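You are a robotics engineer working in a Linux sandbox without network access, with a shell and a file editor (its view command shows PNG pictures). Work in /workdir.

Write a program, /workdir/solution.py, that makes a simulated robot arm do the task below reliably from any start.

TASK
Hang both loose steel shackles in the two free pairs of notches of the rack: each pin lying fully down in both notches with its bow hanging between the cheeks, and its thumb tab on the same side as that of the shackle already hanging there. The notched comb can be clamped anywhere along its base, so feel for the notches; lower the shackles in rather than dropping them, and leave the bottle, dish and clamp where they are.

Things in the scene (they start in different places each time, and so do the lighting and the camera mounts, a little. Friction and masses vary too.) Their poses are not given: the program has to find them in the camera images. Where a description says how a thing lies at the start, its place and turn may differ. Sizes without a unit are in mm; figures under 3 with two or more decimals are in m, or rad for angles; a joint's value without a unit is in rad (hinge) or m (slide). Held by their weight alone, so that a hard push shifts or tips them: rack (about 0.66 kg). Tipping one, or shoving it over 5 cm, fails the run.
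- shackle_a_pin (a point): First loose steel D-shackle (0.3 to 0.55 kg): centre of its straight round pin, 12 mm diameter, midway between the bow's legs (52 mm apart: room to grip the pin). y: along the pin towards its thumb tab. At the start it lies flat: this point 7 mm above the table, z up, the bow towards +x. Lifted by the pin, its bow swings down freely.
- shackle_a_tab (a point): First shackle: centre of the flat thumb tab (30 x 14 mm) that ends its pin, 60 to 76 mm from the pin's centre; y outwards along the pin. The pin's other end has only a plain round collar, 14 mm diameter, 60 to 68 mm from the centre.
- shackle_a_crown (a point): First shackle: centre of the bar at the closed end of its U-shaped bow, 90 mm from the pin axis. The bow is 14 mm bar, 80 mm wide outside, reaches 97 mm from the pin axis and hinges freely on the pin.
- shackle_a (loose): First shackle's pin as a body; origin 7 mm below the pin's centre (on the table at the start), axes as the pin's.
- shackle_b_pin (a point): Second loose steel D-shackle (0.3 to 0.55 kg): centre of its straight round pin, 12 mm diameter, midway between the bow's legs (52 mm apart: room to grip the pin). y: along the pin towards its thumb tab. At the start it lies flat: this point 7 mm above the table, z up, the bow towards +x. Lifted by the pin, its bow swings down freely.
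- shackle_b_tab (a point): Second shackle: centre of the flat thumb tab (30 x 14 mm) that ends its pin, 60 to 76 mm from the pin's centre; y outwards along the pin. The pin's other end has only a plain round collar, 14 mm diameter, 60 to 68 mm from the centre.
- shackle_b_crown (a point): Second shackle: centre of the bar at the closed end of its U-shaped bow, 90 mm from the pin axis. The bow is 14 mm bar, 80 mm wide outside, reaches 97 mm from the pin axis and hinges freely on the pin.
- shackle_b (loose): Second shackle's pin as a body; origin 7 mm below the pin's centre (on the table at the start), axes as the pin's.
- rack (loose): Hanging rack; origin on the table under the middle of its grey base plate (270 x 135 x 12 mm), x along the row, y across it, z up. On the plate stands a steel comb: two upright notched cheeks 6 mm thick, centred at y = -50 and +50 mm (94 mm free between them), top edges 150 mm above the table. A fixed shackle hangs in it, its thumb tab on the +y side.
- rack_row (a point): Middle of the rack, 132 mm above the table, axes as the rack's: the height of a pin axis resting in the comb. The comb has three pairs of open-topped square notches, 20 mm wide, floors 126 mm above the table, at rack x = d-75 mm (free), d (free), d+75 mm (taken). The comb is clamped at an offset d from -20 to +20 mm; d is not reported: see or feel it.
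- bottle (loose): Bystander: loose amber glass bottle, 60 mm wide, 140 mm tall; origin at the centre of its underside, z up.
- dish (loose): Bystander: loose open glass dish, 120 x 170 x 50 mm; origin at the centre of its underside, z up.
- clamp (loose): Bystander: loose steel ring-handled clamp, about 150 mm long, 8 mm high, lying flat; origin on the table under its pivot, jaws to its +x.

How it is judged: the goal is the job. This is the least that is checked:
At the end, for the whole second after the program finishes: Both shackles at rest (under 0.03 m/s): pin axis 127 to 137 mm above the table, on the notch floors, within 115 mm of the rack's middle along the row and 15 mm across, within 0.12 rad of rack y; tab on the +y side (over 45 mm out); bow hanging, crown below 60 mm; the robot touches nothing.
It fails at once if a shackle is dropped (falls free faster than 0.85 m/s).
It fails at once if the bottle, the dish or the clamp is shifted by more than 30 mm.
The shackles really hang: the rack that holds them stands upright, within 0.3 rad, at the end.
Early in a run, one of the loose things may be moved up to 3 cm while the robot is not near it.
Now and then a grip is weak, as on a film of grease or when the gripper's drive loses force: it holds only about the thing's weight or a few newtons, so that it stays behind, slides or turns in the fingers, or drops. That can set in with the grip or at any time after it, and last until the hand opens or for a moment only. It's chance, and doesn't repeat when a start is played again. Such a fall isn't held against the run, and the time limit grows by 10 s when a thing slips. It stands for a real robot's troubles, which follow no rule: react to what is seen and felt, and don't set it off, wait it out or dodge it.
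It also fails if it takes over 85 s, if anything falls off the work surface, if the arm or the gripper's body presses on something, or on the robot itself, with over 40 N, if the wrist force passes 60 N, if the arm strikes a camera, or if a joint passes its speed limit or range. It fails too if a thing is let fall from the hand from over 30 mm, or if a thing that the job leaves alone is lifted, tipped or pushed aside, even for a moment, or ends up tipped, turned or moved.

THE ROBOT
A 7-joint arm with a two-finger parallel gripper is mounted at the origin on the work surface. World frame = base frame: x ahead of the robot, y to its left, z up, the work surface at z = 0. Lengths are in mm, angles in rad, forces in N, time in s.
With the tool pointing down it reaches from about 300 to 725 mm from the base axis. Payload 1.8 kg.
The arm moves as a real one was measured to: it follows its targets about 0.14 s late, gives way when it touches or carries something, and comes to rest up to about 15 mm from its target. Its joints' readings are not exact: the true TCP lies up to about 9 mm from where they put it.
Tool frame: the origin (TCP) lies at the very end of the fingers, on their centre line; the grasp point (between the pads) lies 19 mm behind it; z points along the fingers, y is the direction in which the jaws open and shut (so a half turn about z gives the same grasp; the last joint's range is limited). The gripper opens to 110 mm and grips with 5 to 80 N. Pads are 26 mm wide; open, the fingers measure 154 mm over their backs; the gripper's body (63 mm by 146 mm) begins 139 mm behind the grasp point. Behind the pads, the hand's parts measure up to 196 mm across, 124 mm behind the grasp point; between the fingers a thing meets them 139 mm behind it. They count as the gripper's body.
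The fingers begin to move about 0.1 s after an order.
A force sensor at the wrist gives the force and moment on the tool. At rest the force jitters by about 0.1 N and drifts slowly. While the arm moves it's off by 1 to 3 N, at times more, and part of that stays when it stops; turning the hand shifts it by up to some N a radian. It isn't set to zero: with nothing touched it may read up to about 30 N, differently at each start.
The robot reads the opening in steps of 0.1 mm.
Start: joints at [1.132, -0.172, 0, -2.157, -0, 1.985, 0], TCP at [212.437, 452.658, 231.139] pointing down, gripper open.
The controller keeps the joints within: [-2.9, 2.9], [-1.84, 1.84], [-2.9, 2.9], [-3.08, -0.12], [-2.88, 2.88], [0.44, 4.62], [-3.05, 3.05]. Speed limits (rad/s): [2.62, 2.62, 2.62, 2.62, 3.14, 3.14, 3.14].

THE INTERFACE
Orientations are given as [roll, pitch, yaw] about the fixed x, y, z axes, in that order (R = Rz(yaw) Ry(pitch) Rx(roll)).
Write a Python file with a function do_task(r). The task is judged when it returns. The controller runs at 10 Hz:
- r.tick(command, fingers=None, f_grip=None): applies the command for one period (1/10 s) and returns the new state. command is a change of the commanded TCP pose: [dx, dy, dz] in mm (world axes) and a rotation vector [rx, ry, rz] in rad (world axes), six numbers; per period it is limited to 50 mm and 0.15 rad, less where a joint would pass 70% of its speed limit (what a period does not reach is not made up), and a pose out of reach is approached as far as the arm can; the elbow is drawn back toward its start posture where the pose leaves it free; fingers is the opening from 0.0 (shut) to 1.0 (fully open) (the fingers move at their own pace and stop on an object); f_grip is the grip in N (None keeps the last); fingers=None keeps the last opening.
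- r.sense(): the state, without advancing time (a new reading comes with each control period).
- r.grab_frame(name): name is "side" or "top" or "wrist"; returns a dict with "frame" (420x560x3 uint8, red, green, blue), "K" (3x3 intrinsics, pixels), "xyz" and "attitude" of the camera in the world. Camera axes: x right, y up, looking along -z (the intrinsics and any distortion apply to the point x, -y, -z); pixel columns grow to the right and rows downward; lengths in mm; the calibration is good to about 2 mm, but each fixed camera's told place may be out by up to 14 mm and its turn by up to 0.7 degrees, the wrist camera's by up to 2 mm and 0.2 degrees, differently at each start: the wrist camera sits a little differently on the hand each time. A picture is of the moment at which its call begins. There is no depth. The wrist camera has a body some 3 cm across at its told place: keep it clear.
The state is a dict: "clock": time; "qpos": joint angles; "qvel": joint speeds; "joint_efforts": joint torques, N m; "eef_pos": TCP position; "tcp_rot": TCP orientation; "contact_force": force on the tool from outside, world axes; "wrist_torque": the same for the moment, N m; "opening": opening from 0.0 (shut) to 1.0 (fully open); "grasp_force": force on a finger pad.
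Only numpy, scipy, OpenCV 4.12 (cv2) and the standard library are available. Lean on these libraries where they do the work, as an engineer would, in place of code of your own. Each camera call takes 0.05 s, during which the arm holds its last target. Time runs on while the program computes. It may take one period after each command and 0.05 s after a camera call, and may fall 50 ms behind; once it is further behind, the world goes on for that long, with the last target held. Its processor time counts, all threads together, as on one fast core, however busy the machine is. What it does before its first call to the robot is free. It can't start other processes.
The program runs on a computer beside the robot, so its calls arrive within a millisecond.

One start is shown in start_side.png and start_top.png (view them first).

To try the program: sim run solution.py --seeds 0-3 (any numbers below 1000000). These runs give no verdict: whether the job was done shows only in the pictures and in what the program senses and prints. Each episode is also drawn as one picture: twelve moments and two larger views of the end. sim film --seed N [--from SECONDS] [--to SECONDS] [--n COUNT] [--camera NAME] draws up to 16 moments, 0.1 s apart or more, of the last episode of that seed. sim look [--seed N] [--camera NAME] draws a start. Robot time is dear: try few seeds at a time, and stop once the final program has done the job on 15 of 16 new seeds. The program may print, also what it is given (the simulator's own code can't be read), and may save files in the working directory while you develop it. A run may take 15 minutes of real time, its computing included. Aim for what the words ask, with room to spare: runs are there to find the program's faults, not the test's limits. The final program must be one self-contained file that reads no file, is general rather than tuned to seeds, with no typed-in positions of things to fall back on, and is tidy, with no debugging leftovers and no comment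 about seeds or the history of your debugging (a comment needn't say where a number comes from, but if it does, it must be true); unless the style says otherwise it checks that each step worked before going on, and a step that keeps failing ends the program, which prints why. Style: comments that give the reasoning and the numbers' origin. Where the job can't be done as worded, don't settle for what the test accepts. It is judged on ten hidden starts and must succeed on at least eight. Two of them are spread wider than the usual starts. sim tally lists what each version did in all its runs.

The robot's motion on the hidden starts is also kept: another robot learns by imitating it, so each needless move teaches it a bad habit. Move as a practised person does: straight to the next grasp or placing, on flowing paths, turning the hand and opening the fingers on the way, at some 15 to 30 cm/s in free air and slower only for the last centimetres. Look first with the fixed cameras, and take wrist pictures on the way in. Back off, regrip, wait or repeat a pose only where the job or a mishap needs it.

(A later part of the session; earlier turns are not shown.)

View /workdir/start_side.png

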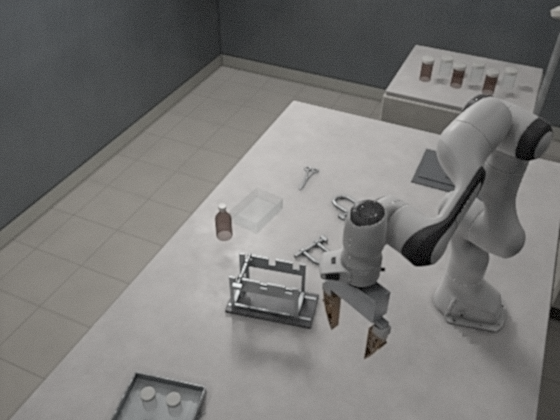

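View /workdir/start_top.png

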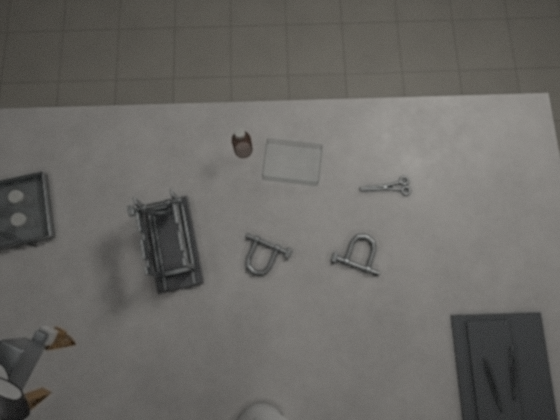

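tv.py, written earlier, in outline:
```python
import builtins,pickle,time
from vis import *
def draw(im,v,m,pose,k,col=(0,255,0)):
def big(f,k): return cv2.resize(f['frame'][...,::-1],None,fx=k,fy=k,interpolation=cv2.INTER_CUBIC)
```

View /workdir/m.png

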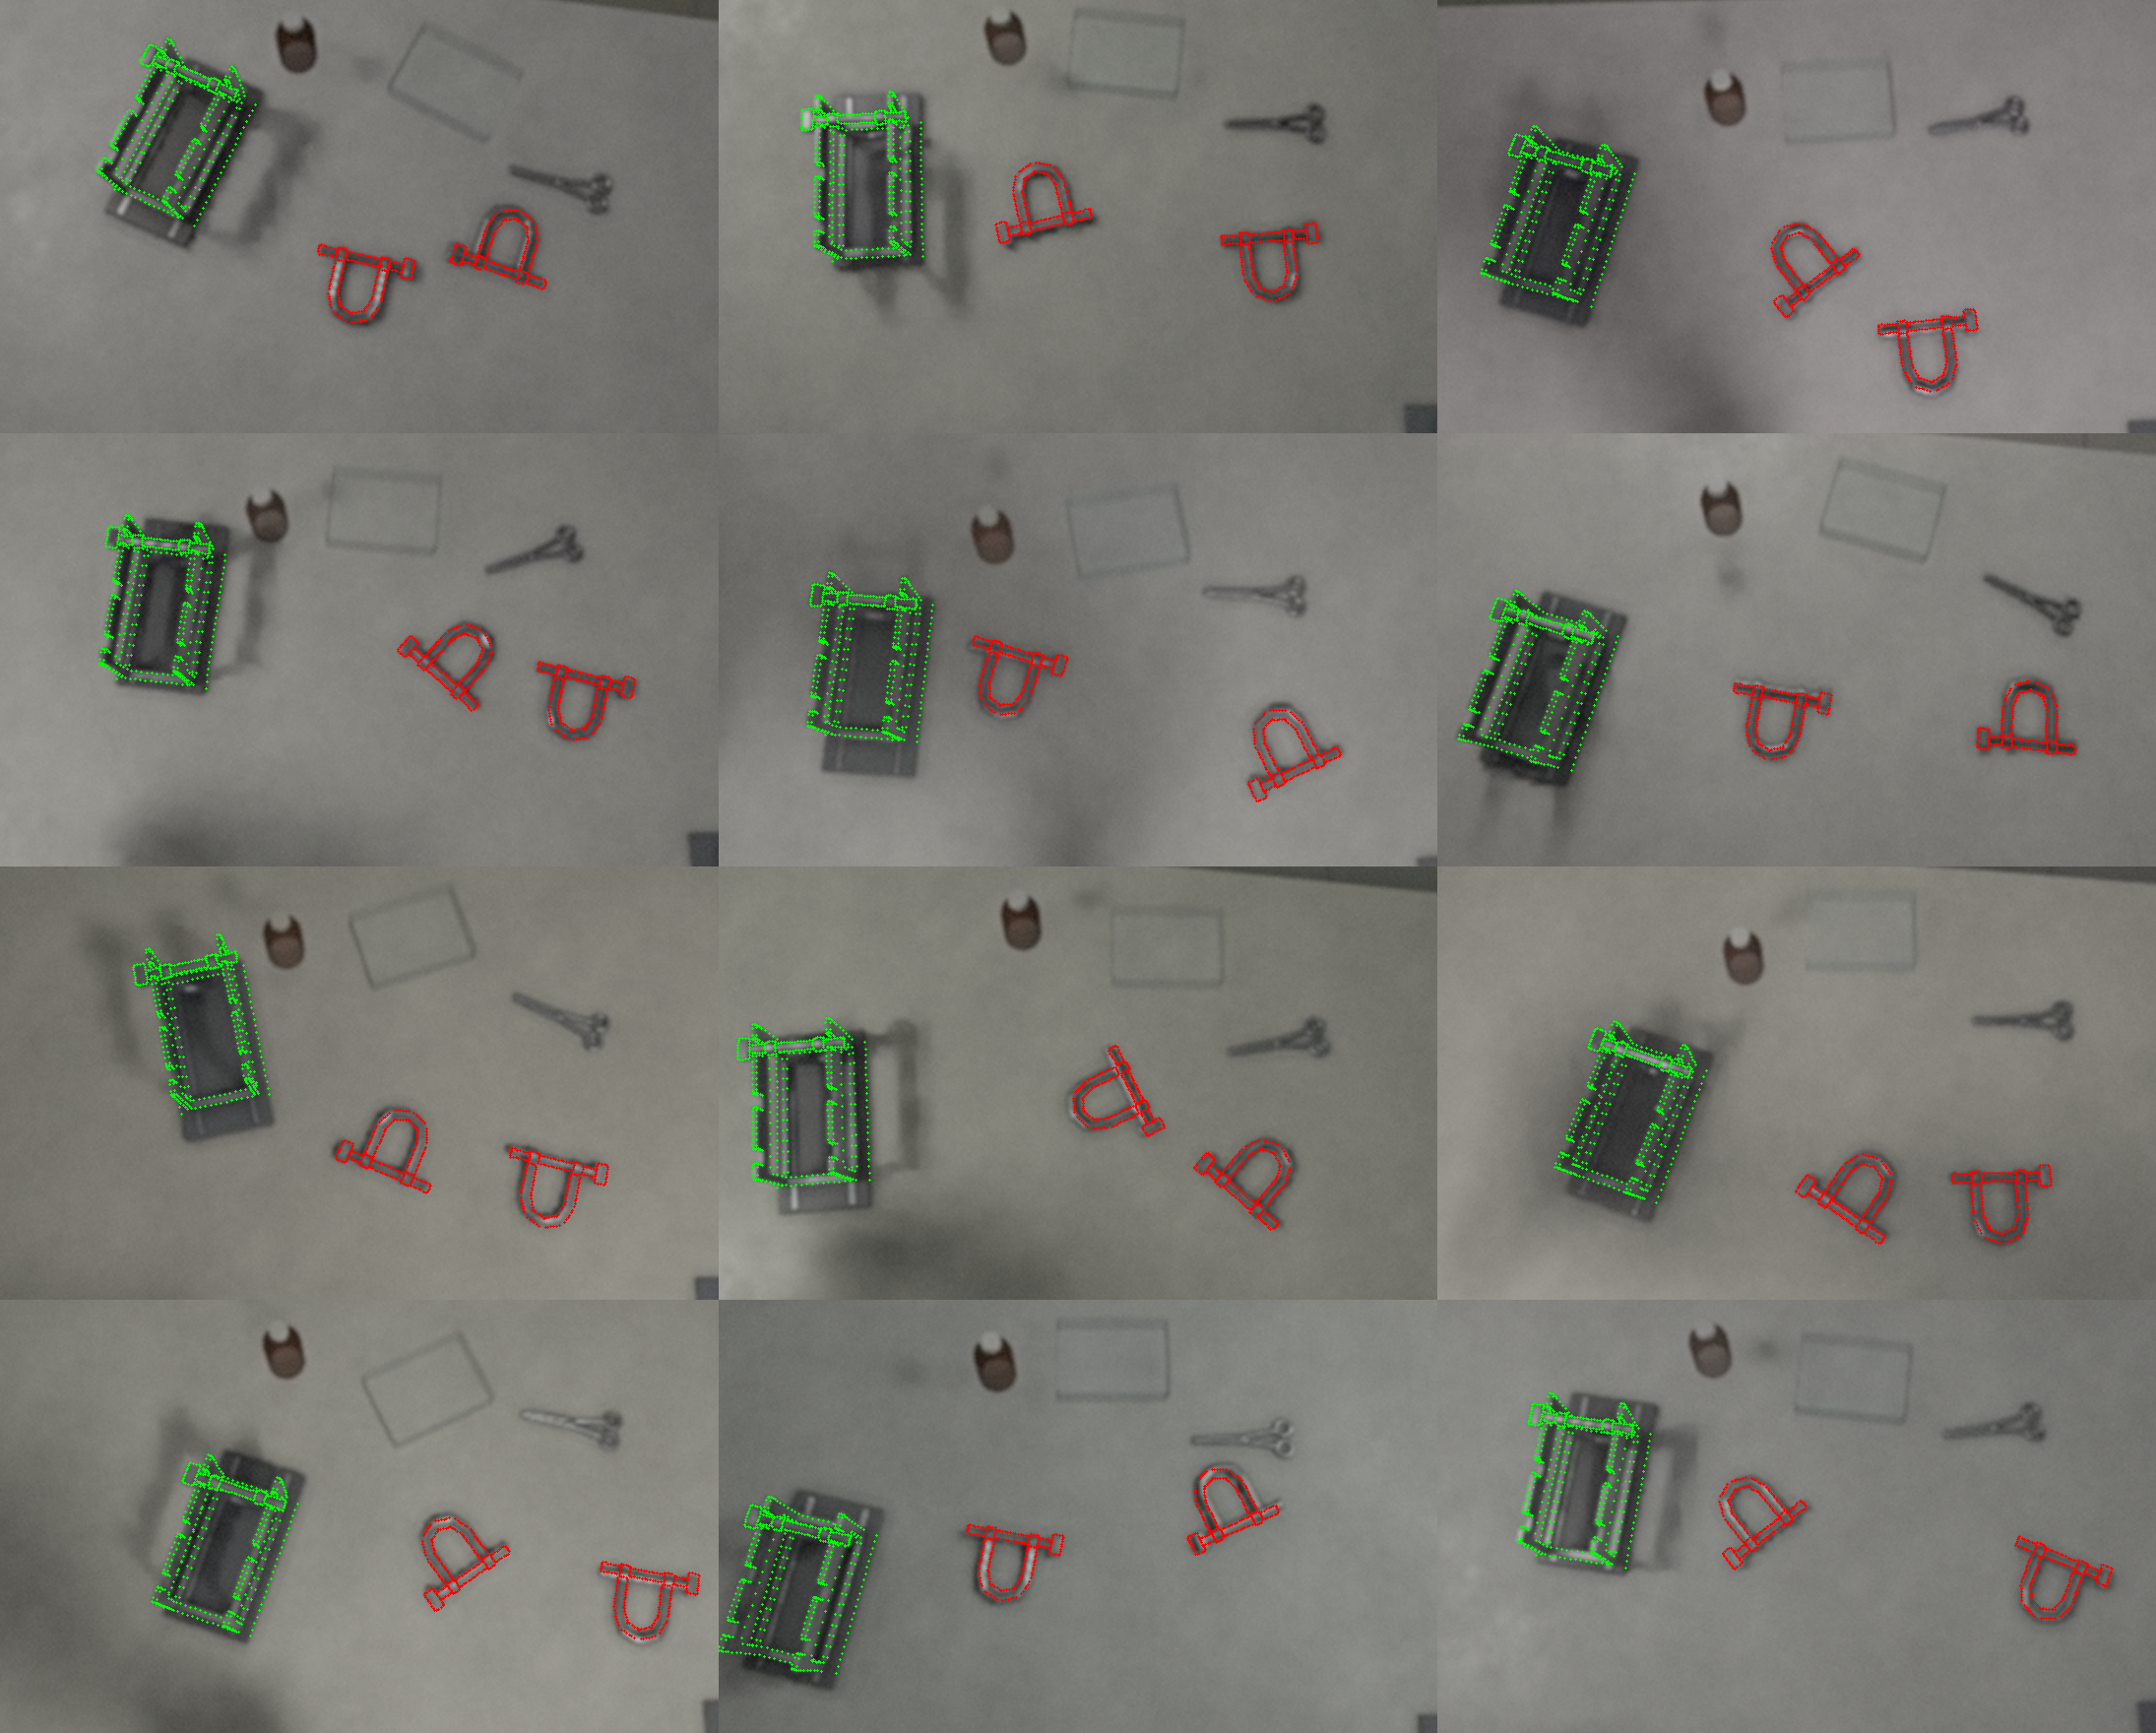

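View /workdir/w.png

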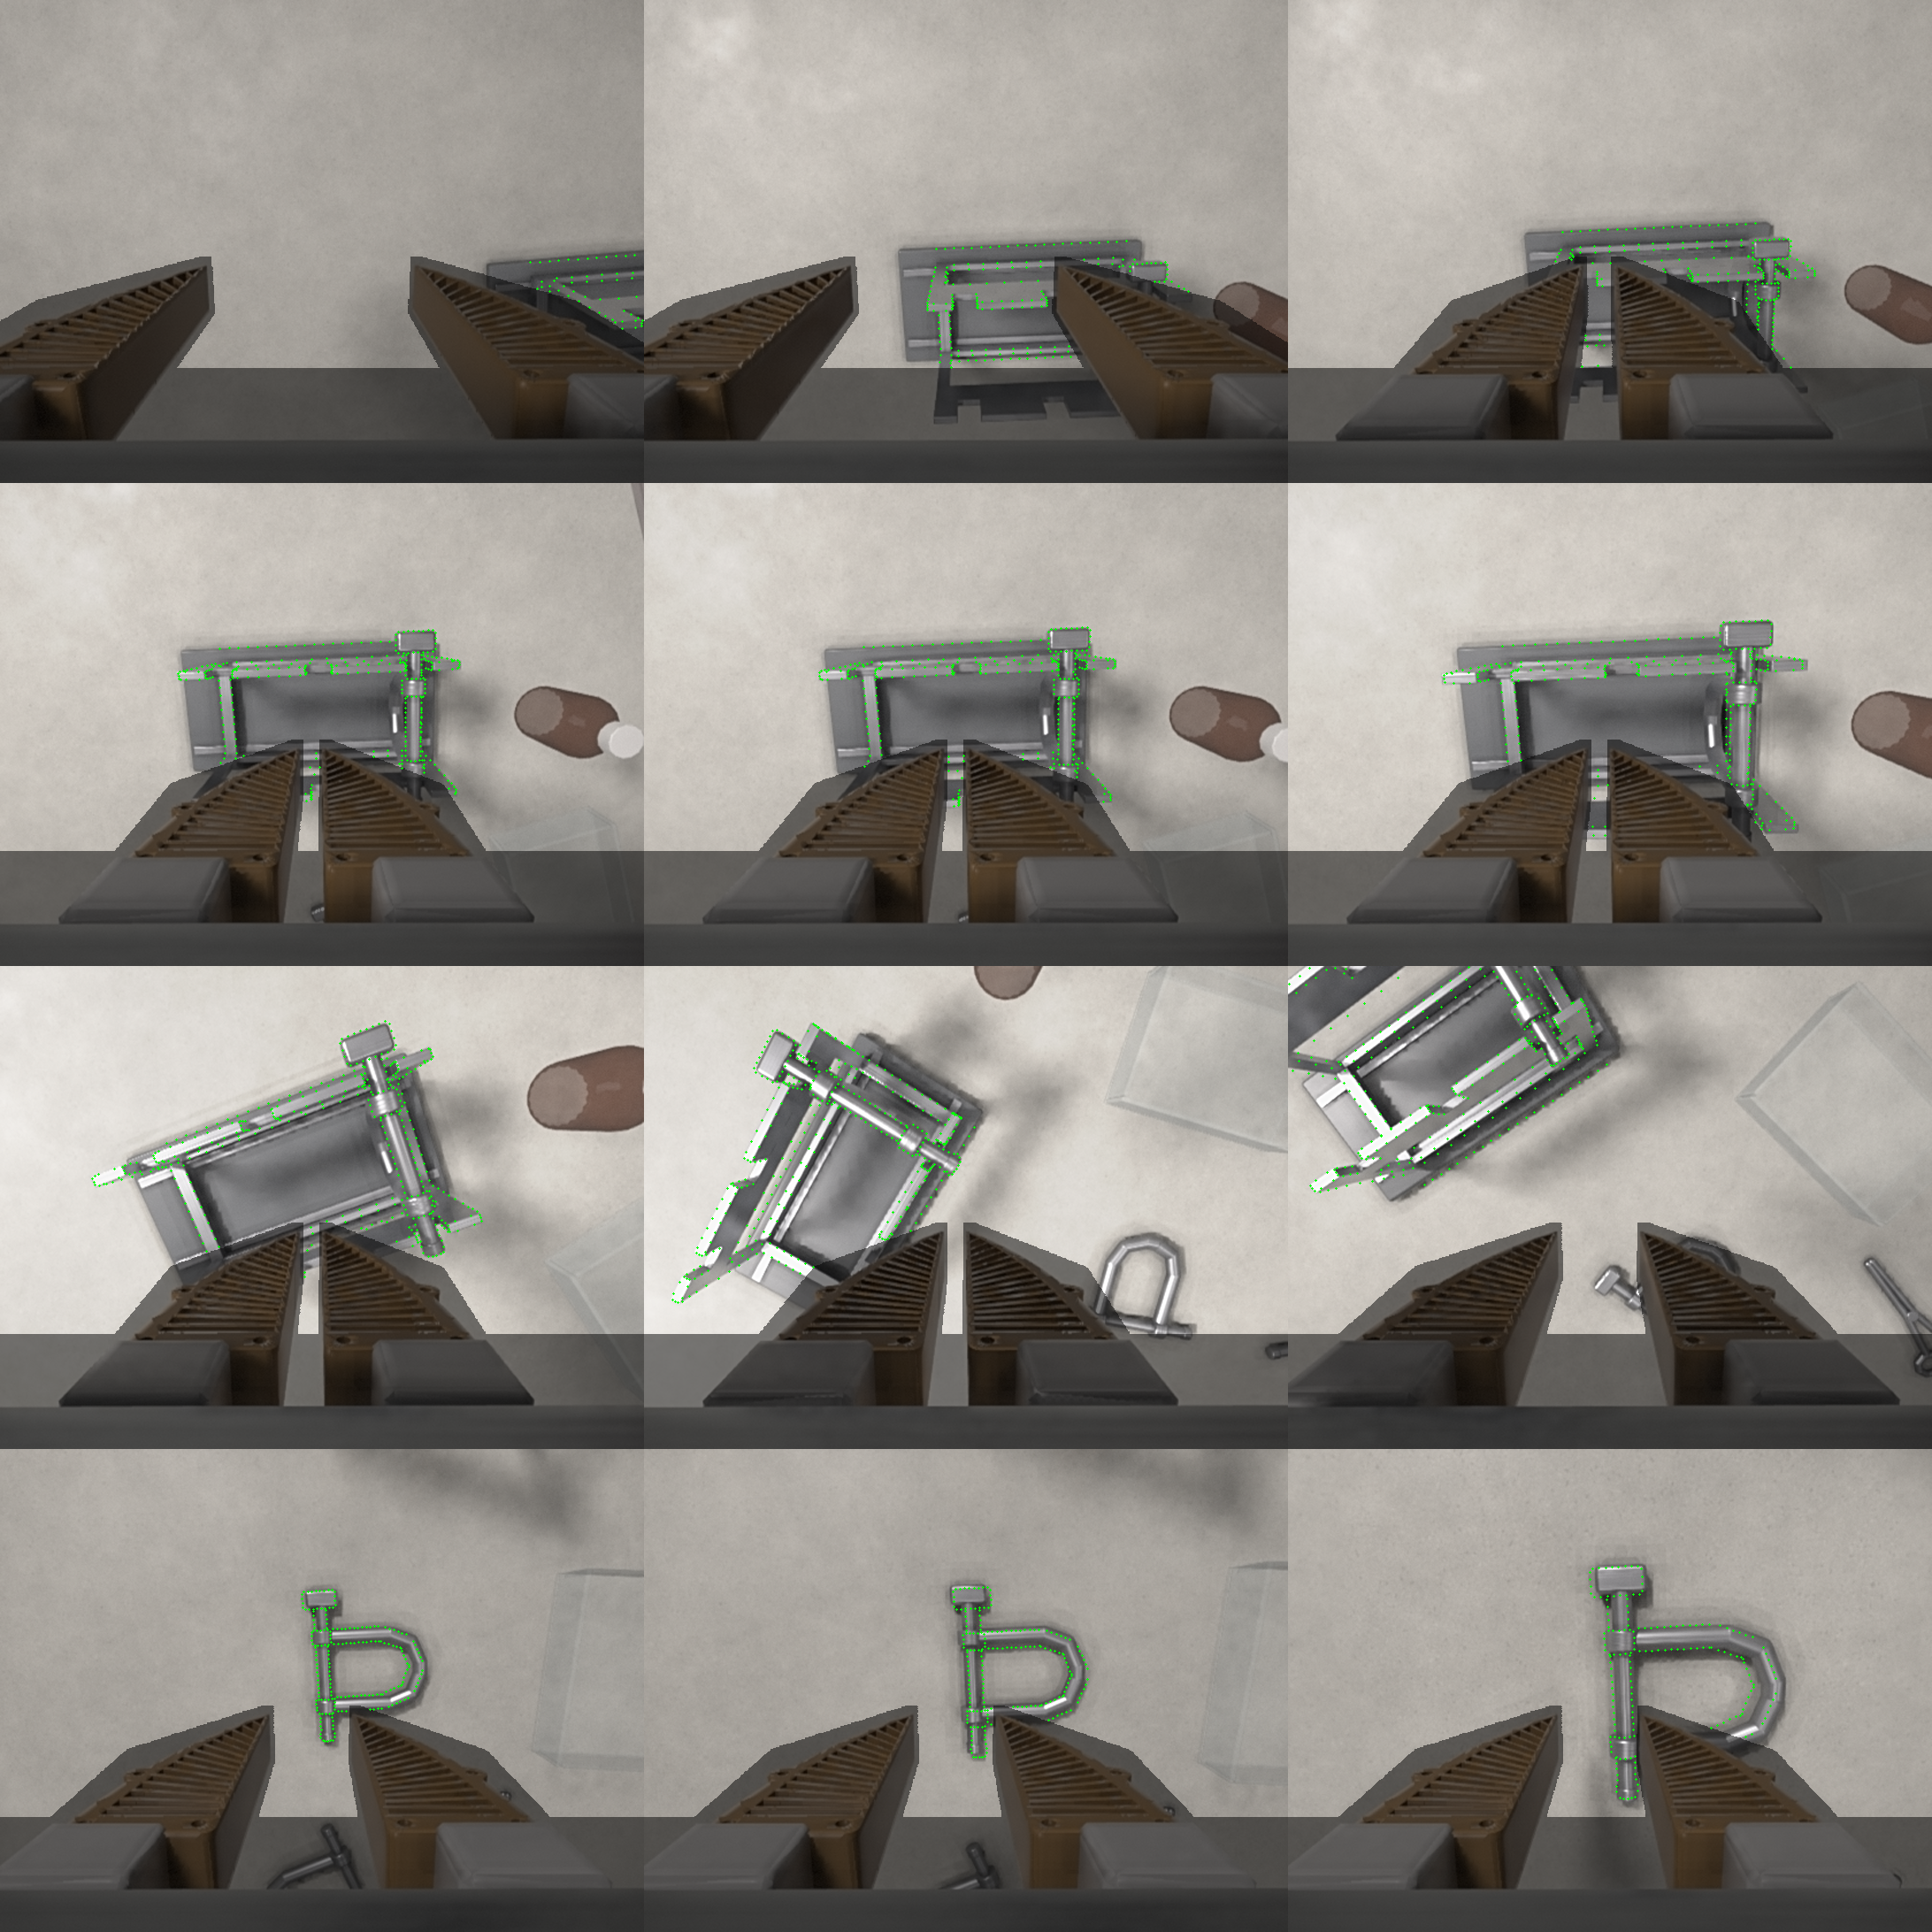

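```bash
cd /workdir; cat > v.py <<'E'
from tv import *
top,side,log,fr=pickle.load(open('data/q0.pkl','rb'))
out=[]
for f in (fr[11],fr[10]):
    v=View(f);g=np.mgrid[0:1260,0:980]/7
    P=np.dstack([g[1]-30,90-g[0],0*g[0]]);pose=Pose(np.array([521.8,-146.,9.5]),rot_z(.045))
    im=cv2.remap(f['frame'][...,::-1],v.project(pose.p+P@pose.R.T).astype('f4'),None,cv2.INTER_CUBIC)
    a,_=LYING[1].visible((v.eye-pose.p)@pose.R);e=(v.eye-pose.p)@pose.R;a=e+(a-e)*(e[2]/(e[2]-a[:,2:]))
    for p in a: cv2.circle(im,(int((p[0]+30)*7),int((90-p[1])*7)),2,(0,255,0),-1)
    out.append(im); print(show(v.refine(LYING[1],pose,(10,10,6,.01,.01,.1))))
cv2.imwrite('m.png',np.hstack(out))
E
python3 v.py
```

View /workdir/m.png

```text
(array([ 520.6, -145.6,    9.9]), array([-0.001,  0.002,  0.032]), 0.6, 211)
(array([ 520.7, -144.7,   15.2]), array([-0.   , -0.001,  0.036]), 0.39, 211)
```

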